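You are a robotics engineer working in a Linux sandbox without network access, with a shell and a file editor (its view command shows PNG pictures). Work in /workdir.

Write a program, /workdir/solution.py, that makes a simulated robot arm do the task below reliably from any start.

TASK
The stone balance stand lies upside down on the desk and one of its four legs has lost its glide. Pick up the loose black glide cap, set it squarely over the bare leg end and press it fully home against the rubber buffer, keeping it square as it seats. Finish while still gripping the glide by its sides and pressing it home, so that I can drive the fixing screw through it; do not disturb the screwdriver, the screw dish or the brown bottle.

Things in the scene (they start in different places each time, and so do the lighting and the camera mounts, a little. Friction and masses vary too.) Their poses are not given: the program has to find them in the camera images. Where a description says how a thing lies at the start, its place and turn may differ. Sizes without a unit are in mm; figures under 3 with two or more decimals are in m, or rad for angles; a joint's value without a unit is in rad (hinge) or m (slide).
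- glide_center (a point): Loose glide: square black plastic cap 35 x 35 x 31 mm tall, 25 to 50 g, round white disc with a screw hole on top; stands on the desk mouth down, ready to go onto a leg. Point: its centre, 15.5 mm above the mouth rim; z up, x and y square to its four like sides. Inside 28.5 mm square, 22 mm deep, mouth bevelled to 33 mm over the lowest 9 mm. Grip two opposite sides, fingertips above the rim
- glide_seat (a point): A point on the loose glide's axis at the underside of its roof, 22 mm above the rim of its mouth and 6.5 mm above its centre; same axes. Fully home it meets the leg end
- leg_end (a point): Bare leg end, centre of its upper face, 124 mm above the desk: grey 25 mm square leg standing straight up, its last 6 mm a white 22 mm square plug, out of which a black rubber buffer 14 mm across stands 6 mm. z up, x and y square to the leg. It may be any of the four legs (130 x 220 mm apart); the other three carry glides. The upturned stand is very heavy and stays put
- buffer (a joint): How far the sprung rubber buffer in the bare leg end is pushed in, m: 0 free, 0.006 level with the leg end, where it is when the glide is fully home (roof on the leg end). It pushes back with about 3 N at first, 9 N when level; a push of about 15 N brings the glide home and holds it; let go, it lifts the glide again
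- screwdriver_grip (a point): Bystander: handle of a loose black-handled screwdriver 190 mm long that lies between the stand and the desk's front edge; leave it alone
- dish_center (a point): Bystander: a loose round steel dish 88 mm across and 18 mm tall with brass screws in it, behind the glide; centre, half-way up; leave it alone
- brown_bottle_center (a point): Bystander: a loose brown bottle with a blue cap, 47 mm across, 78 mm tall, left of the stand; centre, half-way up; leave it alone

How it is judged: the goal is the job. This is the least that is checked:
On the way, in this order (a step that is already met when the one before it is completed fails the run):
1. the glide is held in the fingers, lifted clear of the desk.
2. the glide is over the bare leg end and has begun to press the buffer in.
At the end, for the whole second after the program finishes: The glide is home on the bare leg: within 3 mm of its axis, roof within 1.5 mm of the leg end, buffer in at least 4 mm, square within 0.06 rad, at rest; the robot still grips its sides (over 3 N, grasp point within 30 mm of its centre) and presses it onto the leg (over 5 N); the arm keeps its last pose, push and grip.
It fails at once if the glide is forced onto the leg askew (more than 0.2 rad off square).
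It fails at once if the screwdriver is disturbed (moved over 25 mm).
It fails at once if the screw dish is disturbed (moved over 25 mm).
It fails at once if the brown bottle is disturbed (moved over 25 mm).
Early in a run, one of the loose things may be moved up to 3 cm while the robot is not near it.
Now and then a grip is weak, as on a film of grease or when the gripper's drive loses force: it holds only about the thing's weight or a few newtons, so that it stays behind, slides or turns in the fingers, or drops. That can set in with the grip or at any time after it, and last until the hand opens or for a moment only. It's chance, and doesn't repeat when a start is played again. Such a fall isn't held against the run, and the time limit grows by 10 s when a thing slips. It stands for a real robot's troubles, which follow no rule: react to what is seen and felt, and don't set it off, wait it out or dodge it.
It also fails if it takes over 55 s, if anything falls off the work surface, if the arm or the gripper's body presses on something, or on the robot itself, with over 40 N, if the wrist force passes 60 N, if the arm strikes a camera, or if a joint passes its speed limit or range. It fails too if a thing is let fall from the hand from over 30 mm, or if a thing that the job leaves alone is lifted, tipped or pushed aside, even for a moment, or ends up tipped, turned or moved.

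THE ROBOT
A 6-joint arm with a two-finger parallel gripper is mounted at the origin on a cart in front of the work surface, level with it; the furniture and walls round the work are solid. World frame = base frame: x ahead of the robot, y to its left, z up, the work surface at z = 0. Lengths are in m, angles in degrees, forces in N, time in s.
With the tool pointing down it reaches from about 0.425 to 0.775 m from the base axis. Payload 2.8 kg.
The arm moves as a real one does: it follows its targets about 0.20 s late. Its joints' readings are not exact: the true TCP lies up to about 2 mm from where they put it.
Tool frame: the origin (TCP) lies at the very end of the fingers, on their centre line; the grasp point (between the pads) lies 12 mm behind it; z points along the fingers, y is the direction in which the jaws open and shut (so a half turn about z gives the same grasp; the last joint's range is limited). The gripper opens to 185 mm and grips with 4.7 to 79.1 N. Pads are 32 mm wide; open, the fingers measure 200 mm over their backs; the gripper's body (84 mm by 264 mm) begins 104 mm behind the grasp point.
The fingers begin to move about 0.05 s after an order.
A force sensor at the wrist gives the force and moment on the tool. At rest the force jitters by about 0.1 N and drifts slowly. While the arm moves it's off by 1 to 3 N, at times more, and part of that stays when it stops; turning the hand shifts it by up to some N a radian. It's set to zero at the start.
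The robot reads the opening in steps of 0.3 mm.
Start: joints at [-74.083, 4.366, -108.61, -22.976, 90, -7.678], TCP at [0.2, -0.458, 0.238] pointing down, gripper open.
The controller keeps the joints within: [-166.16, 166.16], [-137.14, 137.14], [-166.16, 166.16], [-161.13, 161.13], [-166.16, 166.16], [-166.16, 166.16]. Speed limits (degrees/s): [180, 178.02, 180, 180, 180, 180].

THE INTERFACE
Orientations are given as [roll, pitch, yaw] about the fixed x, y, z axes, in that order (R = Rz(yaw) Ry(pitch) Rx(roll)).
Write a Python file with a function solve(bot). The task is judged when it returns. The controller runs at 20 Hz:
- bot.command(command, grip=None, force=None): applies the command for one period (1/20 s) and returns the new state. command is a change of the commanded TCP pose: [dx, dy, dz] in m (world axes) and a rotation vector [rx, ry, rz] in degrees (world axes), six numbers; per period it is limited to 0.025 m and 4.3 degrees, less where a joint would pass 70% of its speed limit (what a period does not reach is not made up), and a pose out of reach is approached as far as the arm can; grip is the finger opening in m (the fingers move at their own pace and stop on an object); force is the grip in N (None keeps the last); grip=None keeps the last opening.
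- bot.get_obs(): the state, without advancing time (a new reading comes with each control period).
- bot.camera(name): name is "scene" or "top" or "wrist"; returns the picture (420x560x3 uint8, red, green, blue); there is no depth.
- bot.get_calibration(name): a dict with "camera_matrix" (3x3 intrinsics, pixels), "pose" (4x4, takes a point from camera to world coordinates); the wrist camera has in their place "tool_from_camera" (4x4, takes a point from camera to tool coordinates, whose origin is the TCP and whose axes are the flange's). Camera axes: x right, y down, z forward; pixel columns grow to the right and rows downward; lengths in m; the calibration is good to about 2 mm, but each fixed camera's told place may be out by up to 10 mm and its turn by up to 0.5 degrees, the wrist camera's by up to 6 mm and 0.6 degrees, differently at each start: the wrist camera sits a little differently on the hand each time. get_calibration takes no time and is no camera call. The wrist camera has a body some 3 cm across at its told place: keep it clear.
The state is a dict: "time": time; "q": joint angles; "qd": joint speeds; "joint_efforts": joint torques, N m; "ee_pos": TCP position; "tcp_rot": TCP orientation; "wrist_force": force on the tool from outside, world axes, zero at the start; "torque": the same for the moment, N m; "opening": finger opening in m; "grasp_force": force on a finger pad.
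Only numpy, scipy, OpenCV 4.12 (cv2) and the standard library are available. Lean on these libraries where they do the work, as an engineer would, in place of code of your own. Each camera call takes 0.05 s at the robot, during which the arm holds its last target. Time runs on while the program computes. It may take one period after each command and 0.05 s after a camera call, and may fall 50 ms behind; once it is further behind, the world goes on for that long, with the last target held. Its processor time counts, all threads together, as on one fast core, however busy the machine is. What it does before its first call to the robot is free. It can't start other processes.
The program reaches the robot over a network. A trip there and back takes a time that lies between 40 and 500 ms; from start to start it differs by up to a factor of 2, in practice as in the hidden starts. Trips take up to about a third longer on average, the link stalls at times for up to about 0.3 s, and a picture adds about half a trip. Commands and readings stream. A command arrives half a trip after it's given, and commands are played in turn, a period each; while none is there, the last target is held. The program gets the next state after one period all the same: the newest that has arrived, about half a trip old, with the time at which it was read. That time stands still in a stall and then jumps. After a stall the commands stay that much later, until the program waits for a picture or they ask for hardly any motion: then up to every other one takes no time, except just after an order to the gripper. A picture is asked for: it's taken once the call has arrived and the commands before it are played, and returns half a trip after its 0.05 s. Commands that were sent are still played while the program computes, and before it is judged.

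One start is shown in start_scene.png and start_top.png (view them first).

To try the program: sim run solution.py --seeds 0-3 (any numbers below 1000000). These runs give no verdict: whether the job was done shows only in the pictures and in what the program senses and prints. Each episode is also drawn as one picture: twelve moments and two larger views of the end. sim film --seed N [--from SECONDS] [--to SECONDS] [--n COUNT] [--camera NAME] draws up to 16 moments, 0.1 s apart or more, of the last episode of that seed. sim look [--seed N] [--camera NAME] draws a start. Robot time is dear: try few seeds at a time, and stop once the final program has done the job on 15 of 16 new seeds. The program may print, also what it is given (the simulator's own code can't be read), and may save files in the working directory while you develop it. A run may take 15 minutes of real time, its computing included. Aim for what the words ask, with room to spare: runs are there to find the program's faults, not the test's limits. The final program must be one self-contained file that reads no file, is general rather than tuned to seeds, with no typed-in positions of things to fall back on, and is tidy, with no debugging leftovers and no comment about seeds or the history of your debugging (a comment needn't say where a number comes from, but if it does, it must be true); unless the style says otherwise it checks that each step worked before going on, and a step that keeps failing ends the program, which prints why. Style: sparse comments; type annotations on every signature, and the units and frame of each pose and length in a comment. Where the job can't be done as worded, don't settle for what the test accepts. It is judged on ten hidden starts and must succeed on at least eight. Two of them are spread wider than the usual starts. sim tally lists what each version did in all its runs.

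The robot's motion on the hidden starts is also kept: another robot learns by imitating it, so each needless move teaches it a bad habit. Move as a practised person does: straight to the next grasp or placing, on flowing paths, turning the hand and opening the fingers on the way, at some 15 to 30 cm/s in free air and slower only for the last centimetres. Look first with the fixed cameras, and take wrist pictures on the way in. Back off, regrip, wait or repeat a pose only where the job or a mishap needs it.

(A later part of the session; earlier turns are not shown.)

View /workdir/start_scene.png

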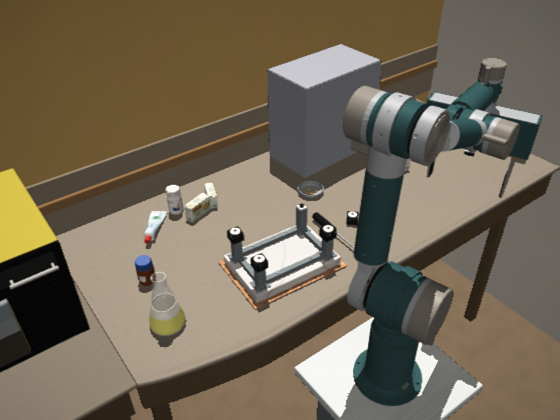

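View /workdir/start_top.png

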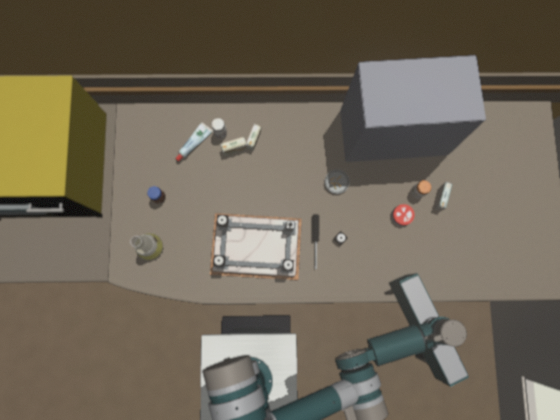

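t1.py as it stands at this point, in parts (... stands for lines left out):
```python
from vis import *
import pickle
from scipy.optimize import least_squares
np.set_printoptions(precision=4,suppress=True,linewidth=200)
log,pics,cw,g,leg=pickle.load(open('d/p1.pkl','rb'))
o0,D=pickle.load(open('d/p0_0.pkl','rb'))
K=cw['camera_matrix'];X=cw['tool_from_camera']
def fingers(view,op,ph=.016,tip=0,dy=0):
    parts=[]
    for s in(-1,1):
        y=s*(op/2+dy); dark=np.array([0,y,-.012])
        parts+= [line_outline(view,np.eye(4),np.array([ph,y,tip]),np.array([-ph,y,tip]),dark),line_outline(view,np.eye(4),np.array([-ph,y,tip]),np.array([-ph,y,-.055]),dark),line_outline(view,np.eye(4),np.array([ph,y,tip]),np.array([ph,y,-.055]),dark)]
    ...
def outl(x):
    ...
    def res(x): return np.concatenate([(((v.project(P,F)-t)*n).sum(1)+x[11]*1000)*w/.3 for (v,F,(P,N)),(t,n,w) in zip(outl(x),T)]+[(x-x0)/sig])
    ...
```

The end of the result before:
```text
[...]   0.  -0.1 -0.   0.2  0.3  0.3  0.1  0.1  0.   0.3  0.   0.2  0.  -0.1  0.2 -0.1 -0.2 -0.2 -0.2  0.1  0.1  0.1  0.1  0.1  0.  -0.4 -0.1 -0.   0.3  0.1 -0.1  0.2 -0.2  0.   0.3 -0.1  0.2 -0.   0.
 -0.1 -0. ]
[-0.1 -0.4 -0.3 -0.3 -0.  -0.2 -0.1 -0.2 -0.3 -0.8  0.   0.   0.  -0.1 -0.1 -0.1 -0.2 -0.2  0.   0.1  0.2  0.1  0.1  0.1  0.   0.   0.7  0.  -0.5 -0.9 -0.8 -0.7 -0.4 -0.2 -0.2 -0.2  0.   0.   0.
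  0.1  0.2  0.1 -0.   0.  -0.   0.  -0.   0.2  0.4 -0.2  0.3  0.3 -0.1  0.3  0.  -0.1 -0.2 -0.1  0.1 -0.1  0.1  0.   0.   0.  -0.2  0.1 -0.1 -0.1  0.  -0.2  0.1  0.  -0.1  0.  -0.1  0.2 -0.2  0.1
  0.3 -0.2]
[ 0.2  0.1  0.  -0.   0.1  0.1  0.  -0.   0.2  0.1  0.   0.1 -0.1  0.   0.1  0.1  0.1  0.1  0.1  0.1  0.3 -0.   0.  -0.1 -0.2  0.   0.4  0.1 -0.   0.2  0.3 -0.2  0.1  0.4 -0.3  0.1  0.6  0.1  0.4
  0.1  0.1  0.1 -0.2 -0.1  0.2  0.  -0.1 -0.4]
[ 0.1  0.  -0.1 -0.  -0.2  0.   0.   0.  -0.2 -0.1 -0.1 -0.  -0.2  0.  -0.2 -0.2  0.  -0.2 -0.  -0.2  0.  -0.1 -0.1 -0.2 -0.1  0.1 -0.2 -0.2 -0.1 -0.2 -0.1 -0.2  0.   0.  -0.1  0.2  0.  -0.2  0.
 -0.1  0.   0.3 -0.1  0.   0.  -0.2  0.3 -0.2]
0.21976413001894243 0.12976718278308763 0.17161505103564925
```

```bash
cd /workdir; cat > solution.py <<'E'
"""Fit the loose glide onto the bare leg of the upturned stand and hold it pressed home.

Lengths are in m, angles in rad, forces in N. Poses are 4x4 matrices, in the world frame unless a
comment says otherwise. The glide's frame lies at the centre of its mouth rim, z towards its disc.
"""
from __future__ import annotations

from dataclasses import dataclass
from itertools import permutations, product
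from typing import Any, Callable

import cv2
import numpy as np
from scipy.ndimage import gaussian_filter1d, map_coordinates, maximum_filter
from scipy.optimize import least_squares
from scipy.spatial.transform import Rotation

Array = np.ndarray
Outline = tuple[Array, Array]  # points (m, object frame) and image normals towards the brighter side
Rings = tuple[tuple[float, float], ...]  # outer radius (m) and brightness of concentric bands

# Glide, m in its own frame.
GLIDE_HALF = 0.0175
BODY_HEIGHT = 0.026
DISC_RADIUS = 0.0139
DISC_HEIGHT = 0.0283
GLIDE_HEIGHT = 0.031
ROOF_HEIGHT = 0.022
GRIP_HEIGHT = 0.009
DISC_RINGS: Rings = ((0.0045, 0.3), (DISC_RADIUS, 1.0), (0.0185, 0.08))

# Stand, m; heights above the desk.
LEG_HEIGHT = 0.124
LEG_SPACING = (0.130, 0.220)
HOME_HEIGHT = LEG_HEIGHT - ROOF_HEIGHT
BUFFER_RADIUS = 0.007
BUFFER_TRAVEL = 0.006
BUFFER_RINGS: Rings = ((BUFFER_RADIUS, 0.08), (0.0108, 1.0))

# Hand, m in the tool frame.
PAD_HALF = 0.016
BODY_HALF = (0.042, 0.132)
LOOK_OPENING = 0.110
GRASP_OPENING = 0.052
EMPTY_OPENING = 0.024

# Viewpoints, m: TCP above the glide's rim; rim above the leg end, and back from it along tool x.
GLIDE_LOOK_HEIGHT = 0.085
LEG_LOOK_HEIGHT = 0.032
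LEG_LOOK_BACK = 0.038

PERIOD = 0.05  # s
SPEED = 0.28  # m/s
ACCELERATION = 0.7  # m/s^2
TURN_RATE = 1.2  # rad/s
GRIP_FORCE = 45.0
PRESS_FORCE = 18.0
ATTEMPTS = 5

EDGE_BIAS = 0.25  # pixels by which an edge appears shifted towards its dark side
QUARTER = np.pi / 2
DOWN = np.diag([1.0, -1.0, -1.0, 1.0])
IDENTITY = np.eye(4)


class Failure(Exception):
    """A step that cannot be made to work."""


class Mishap(Exception):
    """A step that went wrong and may be tried again."""


# Geometry

def pose(position: Any, turn: Any = (0.0, 0.0, 0.0)) -> Array:
    """Pose from a position (m) and a rotation vector (rad), both in the parent frame."""
    out = np.eye(4)
    out[:3, :3] = cv2.Rodrigues(np.array(turn, float))[0]
    out[:3, 3] = position
    return out


def upright(xy: Any, z: float, yaw: float = 0.0) -> Array:
    """World pose with z up, at xy and height z (m)."""
    return pose([xy[0], xy[1], z], [0.0, 0.0, yaw])


def shifted(frame: Array, offset: Any) -> Array:
    """The pose moved by an offset (m) in its parent's axes."""
    return pose(offset) @ frame


def yaw_of(frame: Array) -> float:
    return float(np.arctan2(frame[1, 0], frame[0, 0]))


def turn_between(start: Array, end: Array) -> Array:
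    """Rotation vector (rad, parent axes) that takes one pose's orientation to the other's."""
    return Rotation.from_matrix(end[:3, :3] @ start[:3, :3].T).as_rotvec()


def nearest_square(yaw: float, near: float) -> float:
    """The yaw, changed by whole quarter turns to lie closest to another."""
    return yaw + QUARTER * round((near - yaw) / QUARTER)


def rounded(start: Array, corner: Array, end: Array, before: float, after: float) -> Array:
    """Path (m, world) via a corner that is cut from a length before it to a length after it."""
    def towards(point: Array, length: float) -> Array:
        return corner + (point - corner) * min(1.0, length / max(np.linalg.norm(point - corner), 1e-9))

    u = np.linspace(0, 1, 40)[:, None]
    bend = (1 - u) ** 2 * towards(start, before) + 2 * u * (1 - u) * corner + u ** 2 * towards(end, after)
    return np.vstack([start, bend, end])


# Vision

@dataclass
class View:
    image: Array
    matrix: Array
    camera: Array  # camera pose in the frame in which things are measured

    def __post_init__(self) -> None:
        self.grey = cv2.cvtColor(self.image.astype(np.float32), cv2.COLOR_RGB2GRAY)
        self.projection = self.matrix @ np.linalg.inv(self.camera)[:3]

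    def project(self, points: Array, frame: Array = IDENTITY) -> Array:
        """Pixels of points (m, in the given frame)."""
        m = self.projection @ frame
        p = points @ m[:, :3].T + m[:, 3]
        return p[..., :2] / p[..., 2:]

    def sample(self, pixels: Array) -> Array:
        return map_coordinates(self.grey, [pixels[..., 1], pixels[..., 0]], order=1, mode="nearest")

    def rectify(self, layer: Array, plane: Array, half: float, step: float) -> tuple[Array, Array]:
        """A layer resampled on a frame's xy plane, and each sample's place (m, in that frame)."""
        count = int(half / step)
        grid = np.array([[step, 0, -count * step], [0, step, -count * step], [0, 0, 0], [0, 0, 1]])
        flat = cv2.warpPerspective(layer, self.projection @ plane @ grid, (2 * count + 1,) * 2,
                                   flags=cv2.INTER_LINEAR | cv2.WARP_INVERSE_MAP, borderMode=cv2.BORDER_REPLICATE)
        axis = np.arange(-count, count + 1) * step
        return flat, np.dstack(np.meshgrid(axis, axis))

    def pixel_size(self, frame: Array) -> float:
        """Width (m) that one pixel covers at a frame's origin."""
        return float((self.projection @ frame[:, 3])[2] / self.matrix[0, 0])


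def find_rings(view: View, plane: Array, half: float, rings: Rings) -> list[tuple[float, Array]]:
    """Likeness and pose of bullseye patterns within half (m) of a plane's origin, best first."""
    blur = 0.8 * view.pixel_size(plane)
    step, outer = 0.8 * blur, rings[-1][0]
    axis = np.arange(-int(outer / step) - 4, int(outer / step) + 5) * step
    radius = np.hypot(*np.meshgrid(axis, axis))
    shape = np.select([radius < r for r, _ in rings], [b for _, b in rings], 0.4)
    template = np.log(cv2.GaussianBlur(shape, (0, 0), blur / step))
    weight = (radius < outer) / np.sum(radius < outer)
    template -= np.sum(template * weight)
    template /= np.sqrt(np.sum(template ** 2 * weight))

    flat, places = view.rectify(np.log(view.grey + 8), plane, half + outer, step)
    variance = cv2.filter2D(flat ** 2, -1, weight) - cv2.filter2D(flat, -1, weight) ** 2
    score = cv2.filter2D(flat, -1, template * weight) / np.sqrt(variance + 0.04)
    peaks = (score > 0.25) & (score == maximum_filter(score, int(0.02 / step)))
    peaks &= np.abs(places).max(axis=2) < half
    found = [(float(s), plane @ pose([x, y, 0])) for s, (x, y) in zip(score[peaks], places[peaks])]
    return sorted(found, key=lambda item: -item[0])


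def join(parts: list[Outline]) -> Outline:
    return np.vstack([p for p, _ in parts]), np.vstack([n for _, n in parts])


def line_outline(view: View, frame: Array, start: Any, end: Any, dark: Any) -> Outline:
    """Straight edge with a point on its dark side (all m, in the given frame)."""
    a, b, inside = view.project(np.array([start, end, dark]), frame)
    normal = np.array([b[1] - a[1], a[0] - b[0]]) / np.linalg.norm(b - a)
    points = np.linspace(start, end, 16)[2:-2]
    return points, np.tile(normal * np.sign(normal @ (a - inside)), (len(points), 1))


def round_outline(view: View, frame: Array, radius: float, low: float, high: float, dark: bool) -> Outline:
    """Silhouette of a cylinder on the frame's z axis, between two heights (m)."""
    angle = np.arange(36) * 2 * np.pi / 36
    outward = np.c_[np.cos(angle), np.sin(angle), np.zeros_like(angle)]
    eye = np.linalg.solve(frame, view.camera[:, 3])[:3]
    points = outward * radius
    points[:, 2] = np.where(outward @ eye > radius, low, high)
    normals = view.project(points + 1e-3 * outward, frame) - view.project(points, frame)
    return points, normals / np.linalg.norm(normals, axis=1, keepdims=True) * (1 if dark else -1)


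def body_edges(view: View, frame: Array) -> list[Outline]:
    corners = np.array(list(product((-GLIDE_HALF, GLIDE_HALF), (-GLIDE_HALF, GLIDE_HALF), (0, BODY_HEIGHT))))
    hull = corners[cv2.convexHull(view.project(corners, frame).astype(np.float32), returnPoints=False)[:, 0]]
    return [line_outline(view, frame, a, b, corners.mean(axis=0)) for a, b in zip(hull, np.roll(hull, 1, axis=0))
            if np.linalg.norm(np.subtract(*view.project(np.array([a, b]), frame))) * view.pixel_size(frame) > 0.015]


def disc_outline(view: View, frame: Array) -> Outline:
    return round_outline(view, frame, DISC_RADIUS, DISC_HEIGHT, DISC_HEIGHT, dark=False)


def glide_outline(view: View, frame: Array) -> Outline:
    return join(body_edges(view, frame) + [disc_outline(view, frame)])


def held_outline(view: View, frame: Array) -> Outline:
    """The glide's outline without the two sides that the pads cover."""
    free = [(p, n) for p, n in body_edges(view, frame) if np.ptp(p[:, 1]) > GLIDE_HALF]
    return join(free + [disc_outline(view, frame)])


def buffer_outline(view: View, frame: Array) -> Outline:
    return round_outline(view, frame, BUFFER_RADIUS, 0.0, BUFFER_TRAVEL, dark=True)


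def contrast(view: View, frame: Array, outline: Callable[[View, Array], Outline]) -> float:
    points, normals = outline(view, frame)
    pixels = view.project(points, frame)
    ratio = (view.sample(pixels + 2 * normals) + 8) / (view.sample(pixels - 2 * normals) + 8)
    return float(np.mean(np.clip(np.log(ratio), -1, 1)))


def find_edges(view: View, pixels: Array, normals: Array, reach: float) -> tuple[Array, Array]:
    """Pixel of the best dark-to-bright step along each normal, and whether it is a clear one."""
    steps = np.arange(-reach - 1, reach + 1.01, 0.125)
    profile = view.sample(pixels[:, None] + steps[:, None] * normals[:, None])
    slope = gaussian_filter1d(profile, 5, axis=1, order=1, mode="nearest") * 8
    crest = slope == maximum_filter(slope, (1, 9))
    merit = np.where(crest, slope / (profile + 25), 0)[:, 4:-4]
    best = 4 + np.argmax(merit, axis=1)
    return pixels + (steps[best] + EDGE_BIAS)[:, None] * normals, merit.max(axis=1) > 0.06


def fit_outline(view: View, guess: Array, outline: Callable[[View, Array], Outline], spread: Any,
                reaches: tuple[float, ...] = (4, 2, 2), pivot: Array | None = None) -> tuple[Array, float]:
    """Pose that lays an outline on the picture's edges, and the share of the outline that agrees.

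    spread is how far the guess may be out: three shifts (m) and three turns (rad) in the pivot's frame.
    """
    pivot = guess if pivot is None else pivot
    local = np.linalg.solve(pivot, guess)

    def place(x: Array) -> Array:
        change = x * spread
        return pivot @ pose(change[:3], change[3:]) @ local

    def misfit(x: Array) -> Array:
        return np.sum((view.project(points, place(x)) - edges) * normals, axis=1)

    x = np.zeros(6)
    for reach in reaches:
        points, normals = outline(view, place(x))
        edges, clear = find_edges(view, view.project(points, place(x)), normals, reach)
        x = least_squares(lambda v: np.r_[misfit(v) * clear, 0.5 * v], x, loss="soft_l1",
                          f_scale=0.2 * reach, max_nfev=8, ftol=1e-3).x
    return place(x), float(np.mean(clear & (np.abs(misfit(x)) < 0.8)))


def refine_mount(view: View, opening: float) -> Array:
    """Wrist camera's pose in the tool frame, corrected by the edges of the open pads (opening in m)."""
    def pads(view: View, frame: Array) -> Outline:
        return join([line_outline(view, frame, (-PAD_HALF, y, 0), end, (0, y, -0.012))
                     for y in (-opening / 2, opening / 2) for end in ((PAD_HALF, y, 0), (-PAD_HALF, y, -0.06))])

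    tool, agreement = fit_outline(view, IDENTITY, pads, [0.004] * 3 + [0.006] * 3, (14, 8, 4, 2), view.camera)
    return np.linalg.solve(tool, view.camera) if agreement > 0.7 else view.camera


@dataclass
class Stand:
    legs: Array  # xy of the four legs (m, world), the bare one first
    yaw: float

    def distance(self, xy: Array) -> Array:
        """Distance (m) of world points from the rectangle through the legs."""
        axes = upright((0, 0), 0, self.yaw)[:2, :2]
        local = np.abs((xy - self.legs.mean(axis=0)) @ axes) - np.array(LEG_SPACING) / 2
        return np.linalg.norm(np.maximum(local, 0), axis=-1)


def view_centre(view: View, z: float) -> Array:
    """Level frame where the optical axis meets the height z (m, world)."""
    eye, ray = view.camera[:3, 3], view.camera[:3, 2]
    return pose(eye + ray * (z - eye[2]) / ray[2])


def find_stand(view: View) -> Stand | None:
    """The three capped legs form a right angle with known sides; the bare leg is the fourth corner."""
    discs = find_rings(view, view_centre(view, HOME_HEIGHT + DISC_HEIGHT), 0.5, DISC_RINGS)[:12]
    short, long = LEG_SPACING
    best, stand = 0.0, None
    for trio in permutations(discs, 3):
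        corner, near, far = (frame[:2, 3] for _, frame in trio)
        a, b = near - corner, far - corner
        error = max(abs(np.hypot(*a) - short), abs(np.hypot(*b) - long), abs(a @ b) / long)
        merit = sum(score for score, _ in trio)
        if error < 0.009 and merit > best:
            side = np.sign(a[0] * b[1] - a[1] * b[0])
            along = short * a + long * side * np.array([b[1], -b[0]])
            along /= np.hypot(*along)
            a, b = short * along, long * side * np.array([-along[1], along[0]])
            corner = (corner + near - a + far - b) / 3
            best = merit
            stand = Stand(corner + np.array([a + b, a, b, [0, 0]]), float(np.arctan2(along[1], along[0])))
    return stand


def spot_glide(view: View, stand: Stand) -> Array | None:
    """Rough world pose of the glide standing on the desk, from a fixed camera."""
    for score, disc in find_rings(view, view_centre(view, DISC_HEIGHT), 0.65, DISC_RINGS):
        xy = disc[:2, 3]
        if score > 0.5 and stand.distance(xy) > 0.05 and 0.3 < np.hypot(*xy) < 0.85:
            angle = np.arange(48) * 2 * np.pi / 48
            ring = np.c_[0.021 * np.cos(angle), 0.021 * np.sin(angle), np.full(48, 0.6 * BODY_HEIGHT)]
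            darkness = -np.log(view.sample(view.project(ring, upright(xy, 0))) + 8)
            return upright(xy, 0, np.angle(np.sum(darkness * np.exp(4j * angle))) / 4 + QUARTER / 2)
    return None


def measure_glide(view: View, guess: Array, half: float) -> Array | None:
    """World pose of the upright glide within half (m) of a guess, from the wrist camera."""
    for score, disc in find_rings(view, upright(guess[:2, 3], guess[2, 3] + DISC_HEIGHT), half, DISC_RINGS)[:2]:
        turns = [upright(disc[:2, 3], guess[2, 3], yaw) for yaw in np.arange(18) * QUARTER / 18]
        start = max(turns, key=lambda frame: contrast(view, frame, glide_outline))
        glide, agreement = fit_outline(view, start, glide_outline, [0.005, 0.005, 1e-5, 1e-5, 1e-5, 0.2])
        if score > 0.5 and agreement > 0.6:
            return glide
    return None


def measure_held(view: View, expected: Array) -> Array | None:
    """World pose of the glide between the pads, where it may have slid or turned."""
    for _, disc in find_rings(view, expected @ pose([0, 0, DISC_HEIGHT]), 0.02, DISC_RINGS)[:1]:
        ray = disc[:3, 3] - view.camera[:3, 3]
        starts = [shifted(disc, ray * farther) @ pose([0, 0, 0], [0, pitch, 0]) @ pose([0, 0, -DISC_HEIGHT])
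                  for farther in (-0.05, 0, 0.05) for pitch in np.arange(-6, 7) * 0.08]
        start = max(starts, key=lambda frame: contrast(view, frame, held_outline))
        glide, agreement = fit_outline(view, start, held_outline, [0.01, 0.003, 0.01, 1e-5, 0.2, 0.1])
        if agreement > 0.7:
            return glide
    return None


def measure_leg(view: View, guess: Array, held: Array) -> Array | None:
    """World xy (m) of the bare leg near a guess, if the held glide (world pose) does not hide it."""
    plane = upright(guess, LEG_HEIGHT + BUFFER_TRAVEL / 2)
    held_pixel = view.project(np.array([0, 0, DISC_HEIGHT]), held)
    for score, spot in find_rings(view, plane, 0.035, BUFFER_RINGS)[:4]:
        if score < 0.5 or np.linalg.norm(view.project(spot[:3, 3]) - held_pixel) * view.pixel_size(held) < 0.025:
            continue
        leg, agreement = fit_outline(view, upright(spot[:2, 3], LEG_HEIGHT), buffer_outline,
                                     [0.005, 0.005] + [1e-5] * 4, (2, 2))
        if agreement > 0.75:
            return leg[:2, 3]
    return None


def choose_grasp(view: View, glide: Array, stand: Stand, yaw_now: float) -> float:
    """The jaw direction (tool yaw) that keeps fingers and gripper body clear with the least turning."""
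    colour = np.log(cv2.GaussianBlur(view.image.astype(np.float32), (0, 0), 1.0) + 4)
    flat, places = view.rectify(colour, upright(glide[:2, 3], glide[2, 3] + 0.012), 0.09, 0.003)
    change = flat - np.median(flat, axis=(0, 1))
    tint = np.linalg.norm(change - change.mean(axis=2, keepdims=True), axis=2)
    clutter = (tint > 0.09) | (change.mean(axis=2) < -1.3)

    def cost(yaw: float) -> float:
        axes = upright((0, 0), 0, yaw)[:2, :2]
        across, along = np.moveaxis(np.abs(places @ axes), 2, 0)
        fingers = clutter[(across < PAD_HALF + 0.008) & (along > 0.027) & (along < 0.052)].mean()
        gaps = np.abs((stand.legs - glide[:2, 3]) @ axes) - BODY_HALF
        body = max(0.0, 0.045 - np.linalg.norm(np.maximum(gaps, 0), axis=1).min()) / 0.045
        turning = abs(yaw - yaw_now) + abs(yaw - nearest_square(stand.yaw, 0.0))
        return 10 * fingers + 20 * body * (glide[2, 3] < 0.02) + turning

    middle = nearest_square(yaw_of(glide), 0.0)
    return min((middle - QUARTER, middle, middle + QUARTER), key=cost)


# Motion

class Arm:
    def __init__(self, bot: Any) -> None:
        self.bot = bot
        self.state = bot.get_obs()
        self.target = self.tool
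        self.carrying = False
        calibration = bot.get_calibration("wrist")
        self.matrix = calibration["camera_matrix"]
        self.mount = refine_mount(View(bot.camera("wrist"), self.matrix, calibration["tool_from_camera"]),
                                  self.state["opening"])

    @property
    def tool(self) -> Array:
        """Measured TCP pose (m, world)."""
        turn = Rotation.from_euler("xyz", self.state["tcp_rot"], degrees=True)
        return pose(self.state["ee_pos"], turn.as_rotvec())

    @property
    def lift(self) -> float:
        return float(self.state["wrist_force"][2])

    def step(self, target: Array, opening: float | None = None) -> None:
        """One period towards a TCP pose (m, world), with an optional new opening (m)."""
        change = np.r_[target[:3, 3] - self.target[:3, 3], np.degrees(turn_between(self.target, target))]
        self.state = self.bot.command(change, grip=opening, force=None if opening is None else GRIP_FORCE)
        self.target = target
        if self.carrying and self.state["opening"] < EMPTY_OPENING:
            self.carrying = False
            raise Mishap("the glide slipped out of the fingers")

    def hold(self, periods: int) -> None:
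        for _ in range(periods):
            self.step(self.target)

    def move(self, goal: Array, path: Array | None = None, opening: float | None = None,
             turn_span: tuple[float, float] = (0.0, 1.0), creep: tuple[float, float] = (0.0, SPEED),
             force_limit: float = 20.0) -> None:
        """Follow a path (m, world) to a TCP pose, turning over a share of its length.

        creep is a final length (m) and the speed (m/s) at which it is covered.
        """
        start, rest = self.target, self.lift
        path = np.array([start[:3, 3], goal[:3, 3]]) if path is None else path
        turn = turn_between(start, goal)
        lengths = np.r_[0, np.cumsum(np.linalg.norm(np.diff(path, axis=0), axis=1) + 1e-9)]

        def turned(share: Array) -> Array:
            u = np.clip((share - turn_span[0]) / (turn_span[1] - turn_span[0]), 0, 1)
            return u * u * (3 - 2 * u)

        share = np.linspace(0, 1, 401)
        done = (share[1:] + share[:-1]) / 2 * lengths[-1]
        left = lengths[-1] - done
        approach = creep[1] ** 2 + 2 * ACCELERATION * np.maximum(left - creep[0], 0)
        speed = np.minimum(SPEED, np.sqrt(np.minimum(2 * ACCELERATION * np.minimum(done, left), approach)))
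        spans = np.maximum(lengths[-1] / 400 / speed, np.diff(turned(share)) * np.linalg.norm(turn) / TURN_RATE)
        times = np.r_[0, np.cumsum(spans)]
        ticks = np.arange(-1, np.ceil(times[-1] / PERIOD) + 3) * PERIOD
        for s in gaussian_filter1d(np.interp(ticks, times, share), 1.0, mode="nearest", radius=2)[1:]:
            target = pose([0, 0, 0], turn * turned(s)) @ start
            target[:3, 3] = [np.interp(s * lengths[-1], lengths, axis) for axis in path.T]
            self.step(target, opening)
            opening = None
            if self.lift - rest > force_limit:
                self.target = self.target.copy()
                self.step(shifted(self.target, [0, 0, min(0.024, self.tool[2, 3] + 0.004 - self.target[2, 3])]))
                raise Mishap("the hand met something on its way")

    def look(self, settle: int = 5) -> View:
        """Wrist picture in the world frame; later moves start from the pose measured here."""
        self.hold(settle)
        image = self.bot.camera("wrist")
        self.state = self.bot.get_obs()
        self.target = self.tool
        return View(image, self.matrix, self.tool @ self.mount)

    def survey(self, name: str) -> View:
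        calibration = self.bot.get_calibration(name)
        return View(self.bot.camera(name), calibration["camera_matrix"], calibration["pose"])

    def close(self) -> None:
        self.hold(3)
        self.step(self.target, 0.0)
        for _ in range(30):
            self.hold(1)
            if self.state["grasp_force"] > 3 or self.state["opening"] < EMPTY_OPENING:
                break
        if not 0.030 < self.state["opening"] < 0.042:
            raise Mishap("the fingers did not close on the glide's sides")
        self.carrying = True


def solve(bot: Any) -> None:
    arm = Arm(bot)
    top = arm.survey("top")
    stand = find_stand(top)
    rough = spot_glide(top, stand)
    yaw = choose_grasp(top, rough, stand, yaw_of(arm.target))
    goal = upright(rough[:2, 3], GLIDE_LOOK_HEIGHT, yaw) @ DOWN
    arm.move(goal, rounded(arm.target[:3, 3], goal[:3, 3] + [0, 0, 0.07], goal[:3, 3], 0.25, 0.07), LOOK_OPENING)
    view = arm.look()
    glide = measure_glide(view, rough, 0.06)
    print("glide", rough[:3, 3], glide[:3, 3], yaw, yaw_of(glide))
    yaw = choose_grasp(view, glide, stand, yaw)
    glide = upright(glide[:2, 3], 0, yaw)
    goal = shifted(glide, [0, 0, GRIP_HEIGHT]) @ DOWN
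    arm.move(goal, rounded(arm.target[:3, 3], goal[:3, 3] + [0, 0, 0.06], goal[:3, 3], 0.05, 0.025), GRASP_OPENING,
             (0, 0.6), (0.015, 0.06))
    arm.close()
    held = np.linalg.solve(arm.target, glide)
    leg = stand.legs[0] + (glide[:2, 3] - rough[:2, 3])
    yaw = nearest_square(stand.yaw, 0)
    goal = upright(leg, LEG_HEIGHT + LEG_LOOK_HEIGHT, yaw) @ pose([-LEG_LOOK_BACK, 0, 0]) @ np.linalg.inv(held)
    start = arm.target[:3, 3]
    arm.move(goal, rounded(start, np.r_[start[:2], goal[2, 3]], goal[:3, 3], 0.13, 0.1), None, (0.2, 1))
    view = arm.look(6)
    seen = measure_held(view, arm.tool @ held)
    print("held", np.linalg.solve(arm.tool @ held, seen)[:3, 3], turn_between(arm.tool @ held, seen))
    held = np.linalg.solve(arm.tool, seen)
    xy = measure_leg(view, leg, seen)
    print("leg", stand.legs[0], leg, xy)
    goal = upright(xy, HOME_HEIGHT + 0.002, yaw) @ np.linalg.inv(held)
    arm.move(goal, rounded(arm.target[:3, 3], np.r_[goal[:2, 3], arm.target[2, 3]], goal[:3, 3], 0.04, 0.02), None,
             (0, 0.5), (0.025, 0.04))
    arm.hold(10)
    rest = arm.lift
    for _ in range(100):
        arm.step(shifted(arm.target, [0, 0, -0.0001]))
        if arm.lift > 16:
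            break
    arm.hold(50)
    view = arm.look(0)
    seen = measure_held(view, arm.tool @ held)
    print("end", seen[:3, 3], turn_between(upright(xy, 0, yaw), seen))
E
cat > t3.py <<'E'
from solution import *
import pickle,time,glob
np.set_printoptions(precision=4,suppress=True,linewidth=200)
log,pics,cw,g,leg=pickle.load(open('d/p1.pkl','rb'))
o0,D=pickle.load(open('d/p0_0.pkl','rb'))
K=cw['camera_matrix'];X=cw['tool_from_camera']
def tm(f,*a):
    t=time.process_time();r=f(*a);print('  ',f.__name__,round(time.process_time()-t,3));return r
tp=lambda s:pose(s["ee_pos"], Rotation.from_euler("xyz", s["tcp_rot"], degrees=True).as_rotvec())
M=tm(refine_mount,View(D['wrist'][0],K,X),o0['opening']);d=np.linalg.solve(X,M);print(d[:3,3],turn_between(np.eye(4),d))
c=D['top'][1];top=View(D['top'][0],c['camera_matrix'],c['pose'])
st=tm(find_stand,top);print(st);r=tm(spot_glide,top,st);print(r[:3,3],yaw_of(r),tm(choose_grasp,top,r,st,-1.16))
V=lambda i:View(pics[i][1],K,tp(pics[i][3])@M)
for i in range(4):
    G=tm(measure_glide,V(i),r,.06);print(G[:3,3],yaw_of(G))
H=np.linalg.solve(tp(pics[3][3]),G)
for i in range(4,9):
    e=tp(pics[i][3])@H;s=tm(measure_held,V(i),e);d=np.linalg.solve(e,s);print(d[:3,3],turn_between(np.eye(4),d), tm(measure_leg,V(i),st.legs[0],s) if i>5 else '')
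out=[]
for s in range(1,41):
    im=cv2.imread(f'd/top/{s}.png');v=View(im[...,::-1].copy(),c['camera_matrix'],c['pose'])
    st=find_stand(v);r=spot_glide(v,st)
    sc=[round(a,2) for a,_ in find_rings(v,view_centre(v,.03),.65,DISC_RINGS)[:7]]
    print(s,sc,[round(a,2) for a,_ in find_rings(v,view_centre(v,.13),.5,DISC_RINGS)[:7]],st.legs[0],r[:2,3],st.distance(r[:2,3]).round(3))
    y=choose_grasp(v,r,st,-1.16)
    im=cv2.resize(im,None,fx=2,fy=2);P=lambda p,f=np.eye(4):((v.project(np.array(p,float),f)+.25)*2).astype(np.int32)
    cv2.circle(im,tuple(P([*st.legs[0],.124])),12,(0,0,255),1)
    f=upright(r[:2,3],.02,y);cv2.polylines(im,[P([[.016,.04,0],[.016,-.04,0],[-.016,-.04,0],[-.016,.04,0]],f)],True,(0,255,0))
    out.append(im[260:580,350:820])
for k in (0,1):cv2.imwrite(f'd/v{k}.png',np.vstack([np.hstack(out[k*20+i*4:k*20+i*4+4]) for i in range(5)]))
E
python3 t3.py
```

View /workdir/d/v0.png

View /workdir/d/v1.png

```text
   refine_mount 0.011
[-0.0016 -0.003   0.002 ] [-0.0029  0.001   0.0072]
   find_stand 0.062
Stand(legs=array([[ 0.4524, -0.0355],
       [ 0.4162,  0.1815],
       [ 0.5806, -0.0141],
       [ 0.5444,  0.2029]]), yaw=-2.9761866686468803)
   spot_glide 0.069
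   choose_grasp 0.003
[ 0.5818 -0.3248  0.    ] 0.06299838591068063 0.06299838591068063
   measure_glide 0.025
[ 0.5765 -0.3237 -0.    ] 0.12274132100541435
   measure_glide 0.03
[ 0.5765 -0.3239 -0.    ] 0.11849056451653256
   measure_glide 0.032
[ 0.5766 -0.3241 -0.    ] 0.12308896903772483
   measure_glide 0.038
[ 0.5767 -0.3242 -0.    ] 0.11917454047724052
   measure_held 0.033
[-0.0002 -0.0001 -0.0003] [ 0.      0.0061 -0.0103] 
   measure_held 0.034
[-0.0003 -0.0001 -0.0002] [ 0.      0.0111 -0.0131] 
   measure_held 0.031
   measure_leg 0.006
[ 0.     -0.0001  0.0001] [ 0.      0.001  -0.0185] None
   measure_held 0.032
   measure_leg 0.011
[-0.0003 -0.0001 -0.0005] [-0.0004  0.0075 -0.0096] [ 0.4465 -0.0376]
   measure_held 0.031
   measure_leg 0.007
[-0.0004 -0.0001 -0.0006] [-0.0004  0.008  -0.0111] None
1 [0.74, 0.69, 0.68, 0.66, 0.45, 0.45, 0.45] [0.75, 0.74, 0.73, 0.7, 0.47, 0.45, 0.44] [ 0.5421 -0.0512] [ 0.5531 -0.3557] 0.305
2 [0.76, 0.72, 0.7, 0.69, 0.65, 0.47, 0.46] [0.77, 0.76, 0.74, 0.73, 0.5, 0.48, 0.45] [0.4995 0.0832] [ 0.5906 -0.2697] 0.135
3 [0.73, 0.7, 0.67, 0.64, 0.54, 0.52, 0.48] [0.75, 0.75, 0.7, 0.69, 0.52, 0.52, 0.49] [ 0.4663 -0.0947] [ 0.6303 -0.2388] 0.175
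4 [0.74, 0.69, 0.68, 0.66, 0.45, 0.45, 0.45] [0.75, 0.74, 0.73, 0.7, 0.47, 0.45, 0.44] [ 0.5421 -0.0512] [ 0.5531 -0.3557] 0.305
5 [0.76, 0.72, 0.7, 0.69, 0.65, 0.47, 0.46] [0.77, 0.76, 0.74, 0.73, 0.5, 0.48, 0.45] [0.4995 0.0832] [ 0.5906 -0.2697] 0.135
6 [0.73, 0.7, 0.67, 0.64, 0.54, 0.52, 0.48] [0.75, 0.75, 0.7, 0.69, 0.52, 0.52, 0.49] [ 0.4663 -0.0947] [ 0.6303 -0.2388] 0.175
7 [0.69, 0.66, 0.64, 0.62, 0.51, 0.46, 0.44] [0.71, 0.69, 0.69, 0.66, 0.51, 0.45, 0.45] [ 0.6383 -0.0463] [ 0.5134 -0.3072] 0.26
8 [0.7, 0.7, 0.66, 0.65, 0.48, 0.47, 0.46] [0.74, 0.7, 0.7, 0.69, 0.46, 0.45, 0.45] [ 0.5484 -0.0942] [ 0.5597 -0.3579] 0.264
9 [0.65, 0.64, 0.64, 0.6, 0.45, 0.44, 0.43] [0.68, 0.67, 0.63, 0.62, 0.45, 0.44, 0.42] [0.5735 0.0043] [ 0.6391 -0.2322] 0.245
10 [0.71, 0.65, 0.61, 0.6, 0.46, 0.44, 0.43] [0.74, 0.71, 0.67, 0.66, 0.45, 0.44, 0.44] [0.5038 0.1823] [ 0.5553 -0.391 ] 0.359
11 [0.71, 0.68, 0.68, 0.66, 0.52, 0.46, 0.45] [0.72, 0.72, 0.7, 0.7, 0.49, 0.45, 0.44] [0.5714 0.1349] [ 0.4958 -0.3028] 0.197
12 [0.72, 0.69, 0.67, 0.66, 0.51, 0.46, 0.45] [0.72, 0.71, 0.68, 0.67, 0.47, 0.46, 0.45] [ 0.7272 -0.3211] [0.67  0.114] 0.22
13 [0.75, 0.69, 0.68, 0.67, 0.47, 0.46, 0.45] [0.75, 0.73, 0.72, 0.72, 0.49, 0.47, 0.46] [0.4324 0.1176] [ 0.434  -0.2631] 0.182
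14 [0.77, 0.69, 0.69, 0.67, 0.49, 0.47, 0.45] [0.8, 0.73, 0.72, 0.72, 0.47, 0.46, 0.44] [ 0.4529 -0.117 ] [ 0.3877 -0.316 ] 0.209
15 [0.72, 0.71, 0.67, 0.66, 0.47, 0.47, 0.46] [0.75, 0.71, 0.69, 0.68, 0.49, 0.48, 0.46] [0.5586 0.1923] [ 0.5046 -0.3822] 0.352
16 [0.74, 0.68, 0.68, 0.64, 0.46, 0.45, 0.44] [0.76, 0.74, 0.73, 0.69, 0.47, 0.44, 0.43] [ 0.697  -0.0629] [ 0.4958 -0.3337] 0.296
17 [0.79, 0.73, 0.71, 0.7, 0.48, 0.47, 0.46] [0.82, 0.79, 0.77, 0.75, 0.47, 0.45, 0.44] [0.5397 0.1452] [ 0.4252 -0.2874] 0.192
18 [0.66, 0.63, 0.62, 0.58, 0.52, 0.46, 0.44] [0.68, 0.67, 0.66, 0.62, 0.47, 0.44, 0.4] [ 0.4641 -0.1041] [ 0.4715 -0.4329] 0.315
19 [0.71, 0.69, 0.66, 0.64, 0.53, 0.49, 0.49] [0.74, 0.72, 0.71, 0.69, 0.5, 0.44, 0.43] [ 0.5394 -0.0665] [ 0.4825 -0.2388] 0.182
20 [0.71, 0.65, 0.64, 0.63, 0.45, 0.44, 0.43] [0.73, 0.7, 0.68, 0.67, 0.44, 0.44, 0.43] [0.6172 0.0943] [ 0.5465 -0.4527] 0.33
21 [0.74, 0.71, 0.7, 0.7, 0.54, 0.47, 0.47] [0.75, 0.74, 0.74, 0.73, 0.5, 0.49, 0.48] [0.6891 0.1581] [ 0.4296 -0.477 ] 0.459
22 [0.75, 0.7, 0.69, 0.68, 0.47, 0.47, 0.46] [0.77, 0.75, 0.73, 0.7, 0.48, 0.45, 0.44] [ 0.6039 -0.0566] [ 0.5377 -0.316 ] 0.256
23 [0.74, 0.72, 0.7, 0.65, 0.48, 0.46, 0.46] [0.77, 0.77, 0.75, 0.71, 0.49, 0.47, 0.46] [0.5347 0.2022] [ 0.606  -0.2521] 0.238
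24 [0.74, 0.68, 0.67, 0.64, 0.48, 0.48, 0.48] [0.73, 0.71, 0.7, 0.67, 0.47, 0.47, 0.45] [ 0.416 -0.084] [ 0.4605 -0.3822] 0.282
25 [0.69, 0.67, 0.65, 0.64, 0.46, 0.45, 0.44] [0.73, 0.69, 0.69, 0.67, 0.46, 0.45, 0.43] [ 0.5463 -0.2647] [ 0.412  -0.3072] 0.141
26 [0.77, 0.71, 0.69, 0.68, 0.55, 0.49, 0.47] [0.8, 0.74, 0.73, 0.72, 0.51, 0.49, 0.44] [0.7235 0.1916] [ 0.6259 -0.3028] 0.285
27 [0.65, 0.65, 0.63, 0.61, 0.54, 0.46, 0.46] [0.69, 0.66, 0.65, 0.63, 0.46, 0.45, 0.44] [ 0.5778 -0.1685] [ 0.4737 -0.3028] 0.134
28 [0.7, 0.67, 0.67, 0.64, 0.46, 0.45, 0.45] [0.72, 0.72, 0.71, 0.68, 0.48, 0.46, 0.46] [ 0.5341 -0.084 ] [ 0.4737 -0.4858] 0.406
29 [0.74, 0.68, 0.68, 0.66, 0.47, 0.45, 0.45] [0.76, 0.73, 0.73, 0.7, 0.47, 0.44, 0.44] [0.5189 0.017 ] [ 0.4384 -0.4086] 0.235
30 [0.75, 0.7, 0.68, 0.67, 0.52, 0.47, 0.46] [0.73, 0.72, 0.71, 0.71, 0.46, 0.46, 0.45] [0.727  0.1752] [ 0.445  -0.3072] 0.307
31 [0.73, 0.71, 0.71, 0.67, 0.53, 0.47, 0.46] [0.76, 0.75, 0.74, 0.7, 0.46, 0.46, 0.46] [ 0.4993 -0.0093] [ 0.52   -0.3072] 0.299
32 [0.77, 0.73, 0.71, 0.7, 0.46, 0.46, 0.45] [0.78, 0.78, 0.76, 0.74, 0.48, 0.45, 0.44] [ 0.4489 -0.0656] [ 0.4031 -0.2234] 0.164
33 [0.75, 0.71, 0.71, 0.69, 0.51, 0.48, 0.47] [0.77, 0.76, 0.74, 0.74, 0.48, 0.47, 0.45] [0.5606 0.1794] [ 0.4671 -0.3954] 0.344
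34 [0.71, 0.69, 0.65, 0.63, 0.54, 0.5, 0.48] [0.73, 0.72, 0.67, 0.65, 0.49, 0.49, 0.48] [ 0.5796 -0.2149] [ 0.5024 -0.3491] 0.155
35 [0.7, 0.68, 0.67, 0.65, 0.49, 0.44, 0.44] [0.73, 0.69, 0.69, 0.68, 0.5, 0.43, 0.41] [ 0.4586 -0.1078] [ 0.3987 -0.3116] 0.212
36 [0.72, 0.68, 0.68, 0.64, 0.49, 0.48, 0.44] [0.74, 0.73, 0.72, 0.68, 0.49, 0.42, 0.42] [ 0.4819 -0.0613] [ 0.4627 -0.2675] 0.207
37 [0.69, 0.62, 0.6, 0.6, 0.49, 0.42, 0.42] [0.7, 0.68, 0.66, 0.65, 0.43, 0.41, 0.4] [ 0.5667 -0.0317] [ 0.445  -0.3579] 0.348
38 [0.72, 0.67, 0.66, 0.65, 0.45, 0.45, 0.44] [0.72, 0.72, 0.7, 0.69, 0.47, 0.47, 0.43] [ 0.5714 -0.0694] [ 0.5796 -0.2609] 0.192
39 [0.71, 0.68, 0.64, 0.63, 0.51, 0.45, 0.44] [0.72, 0.71, 0.68, 0.66, 0.43, 0.42, 0.42] [0.3893 0.1591] [ 0.4869 -0.2874] 0.237
40 [0.72, 0.68, 0.66, 0.66, 0.46, 0.44, 0.43] [0.73, 0.73, 0.7, 0.69, 0.45, 0.43, 0.43] [0.4462 0.1929] [ 0.5443 -0.3734] 0.353
```

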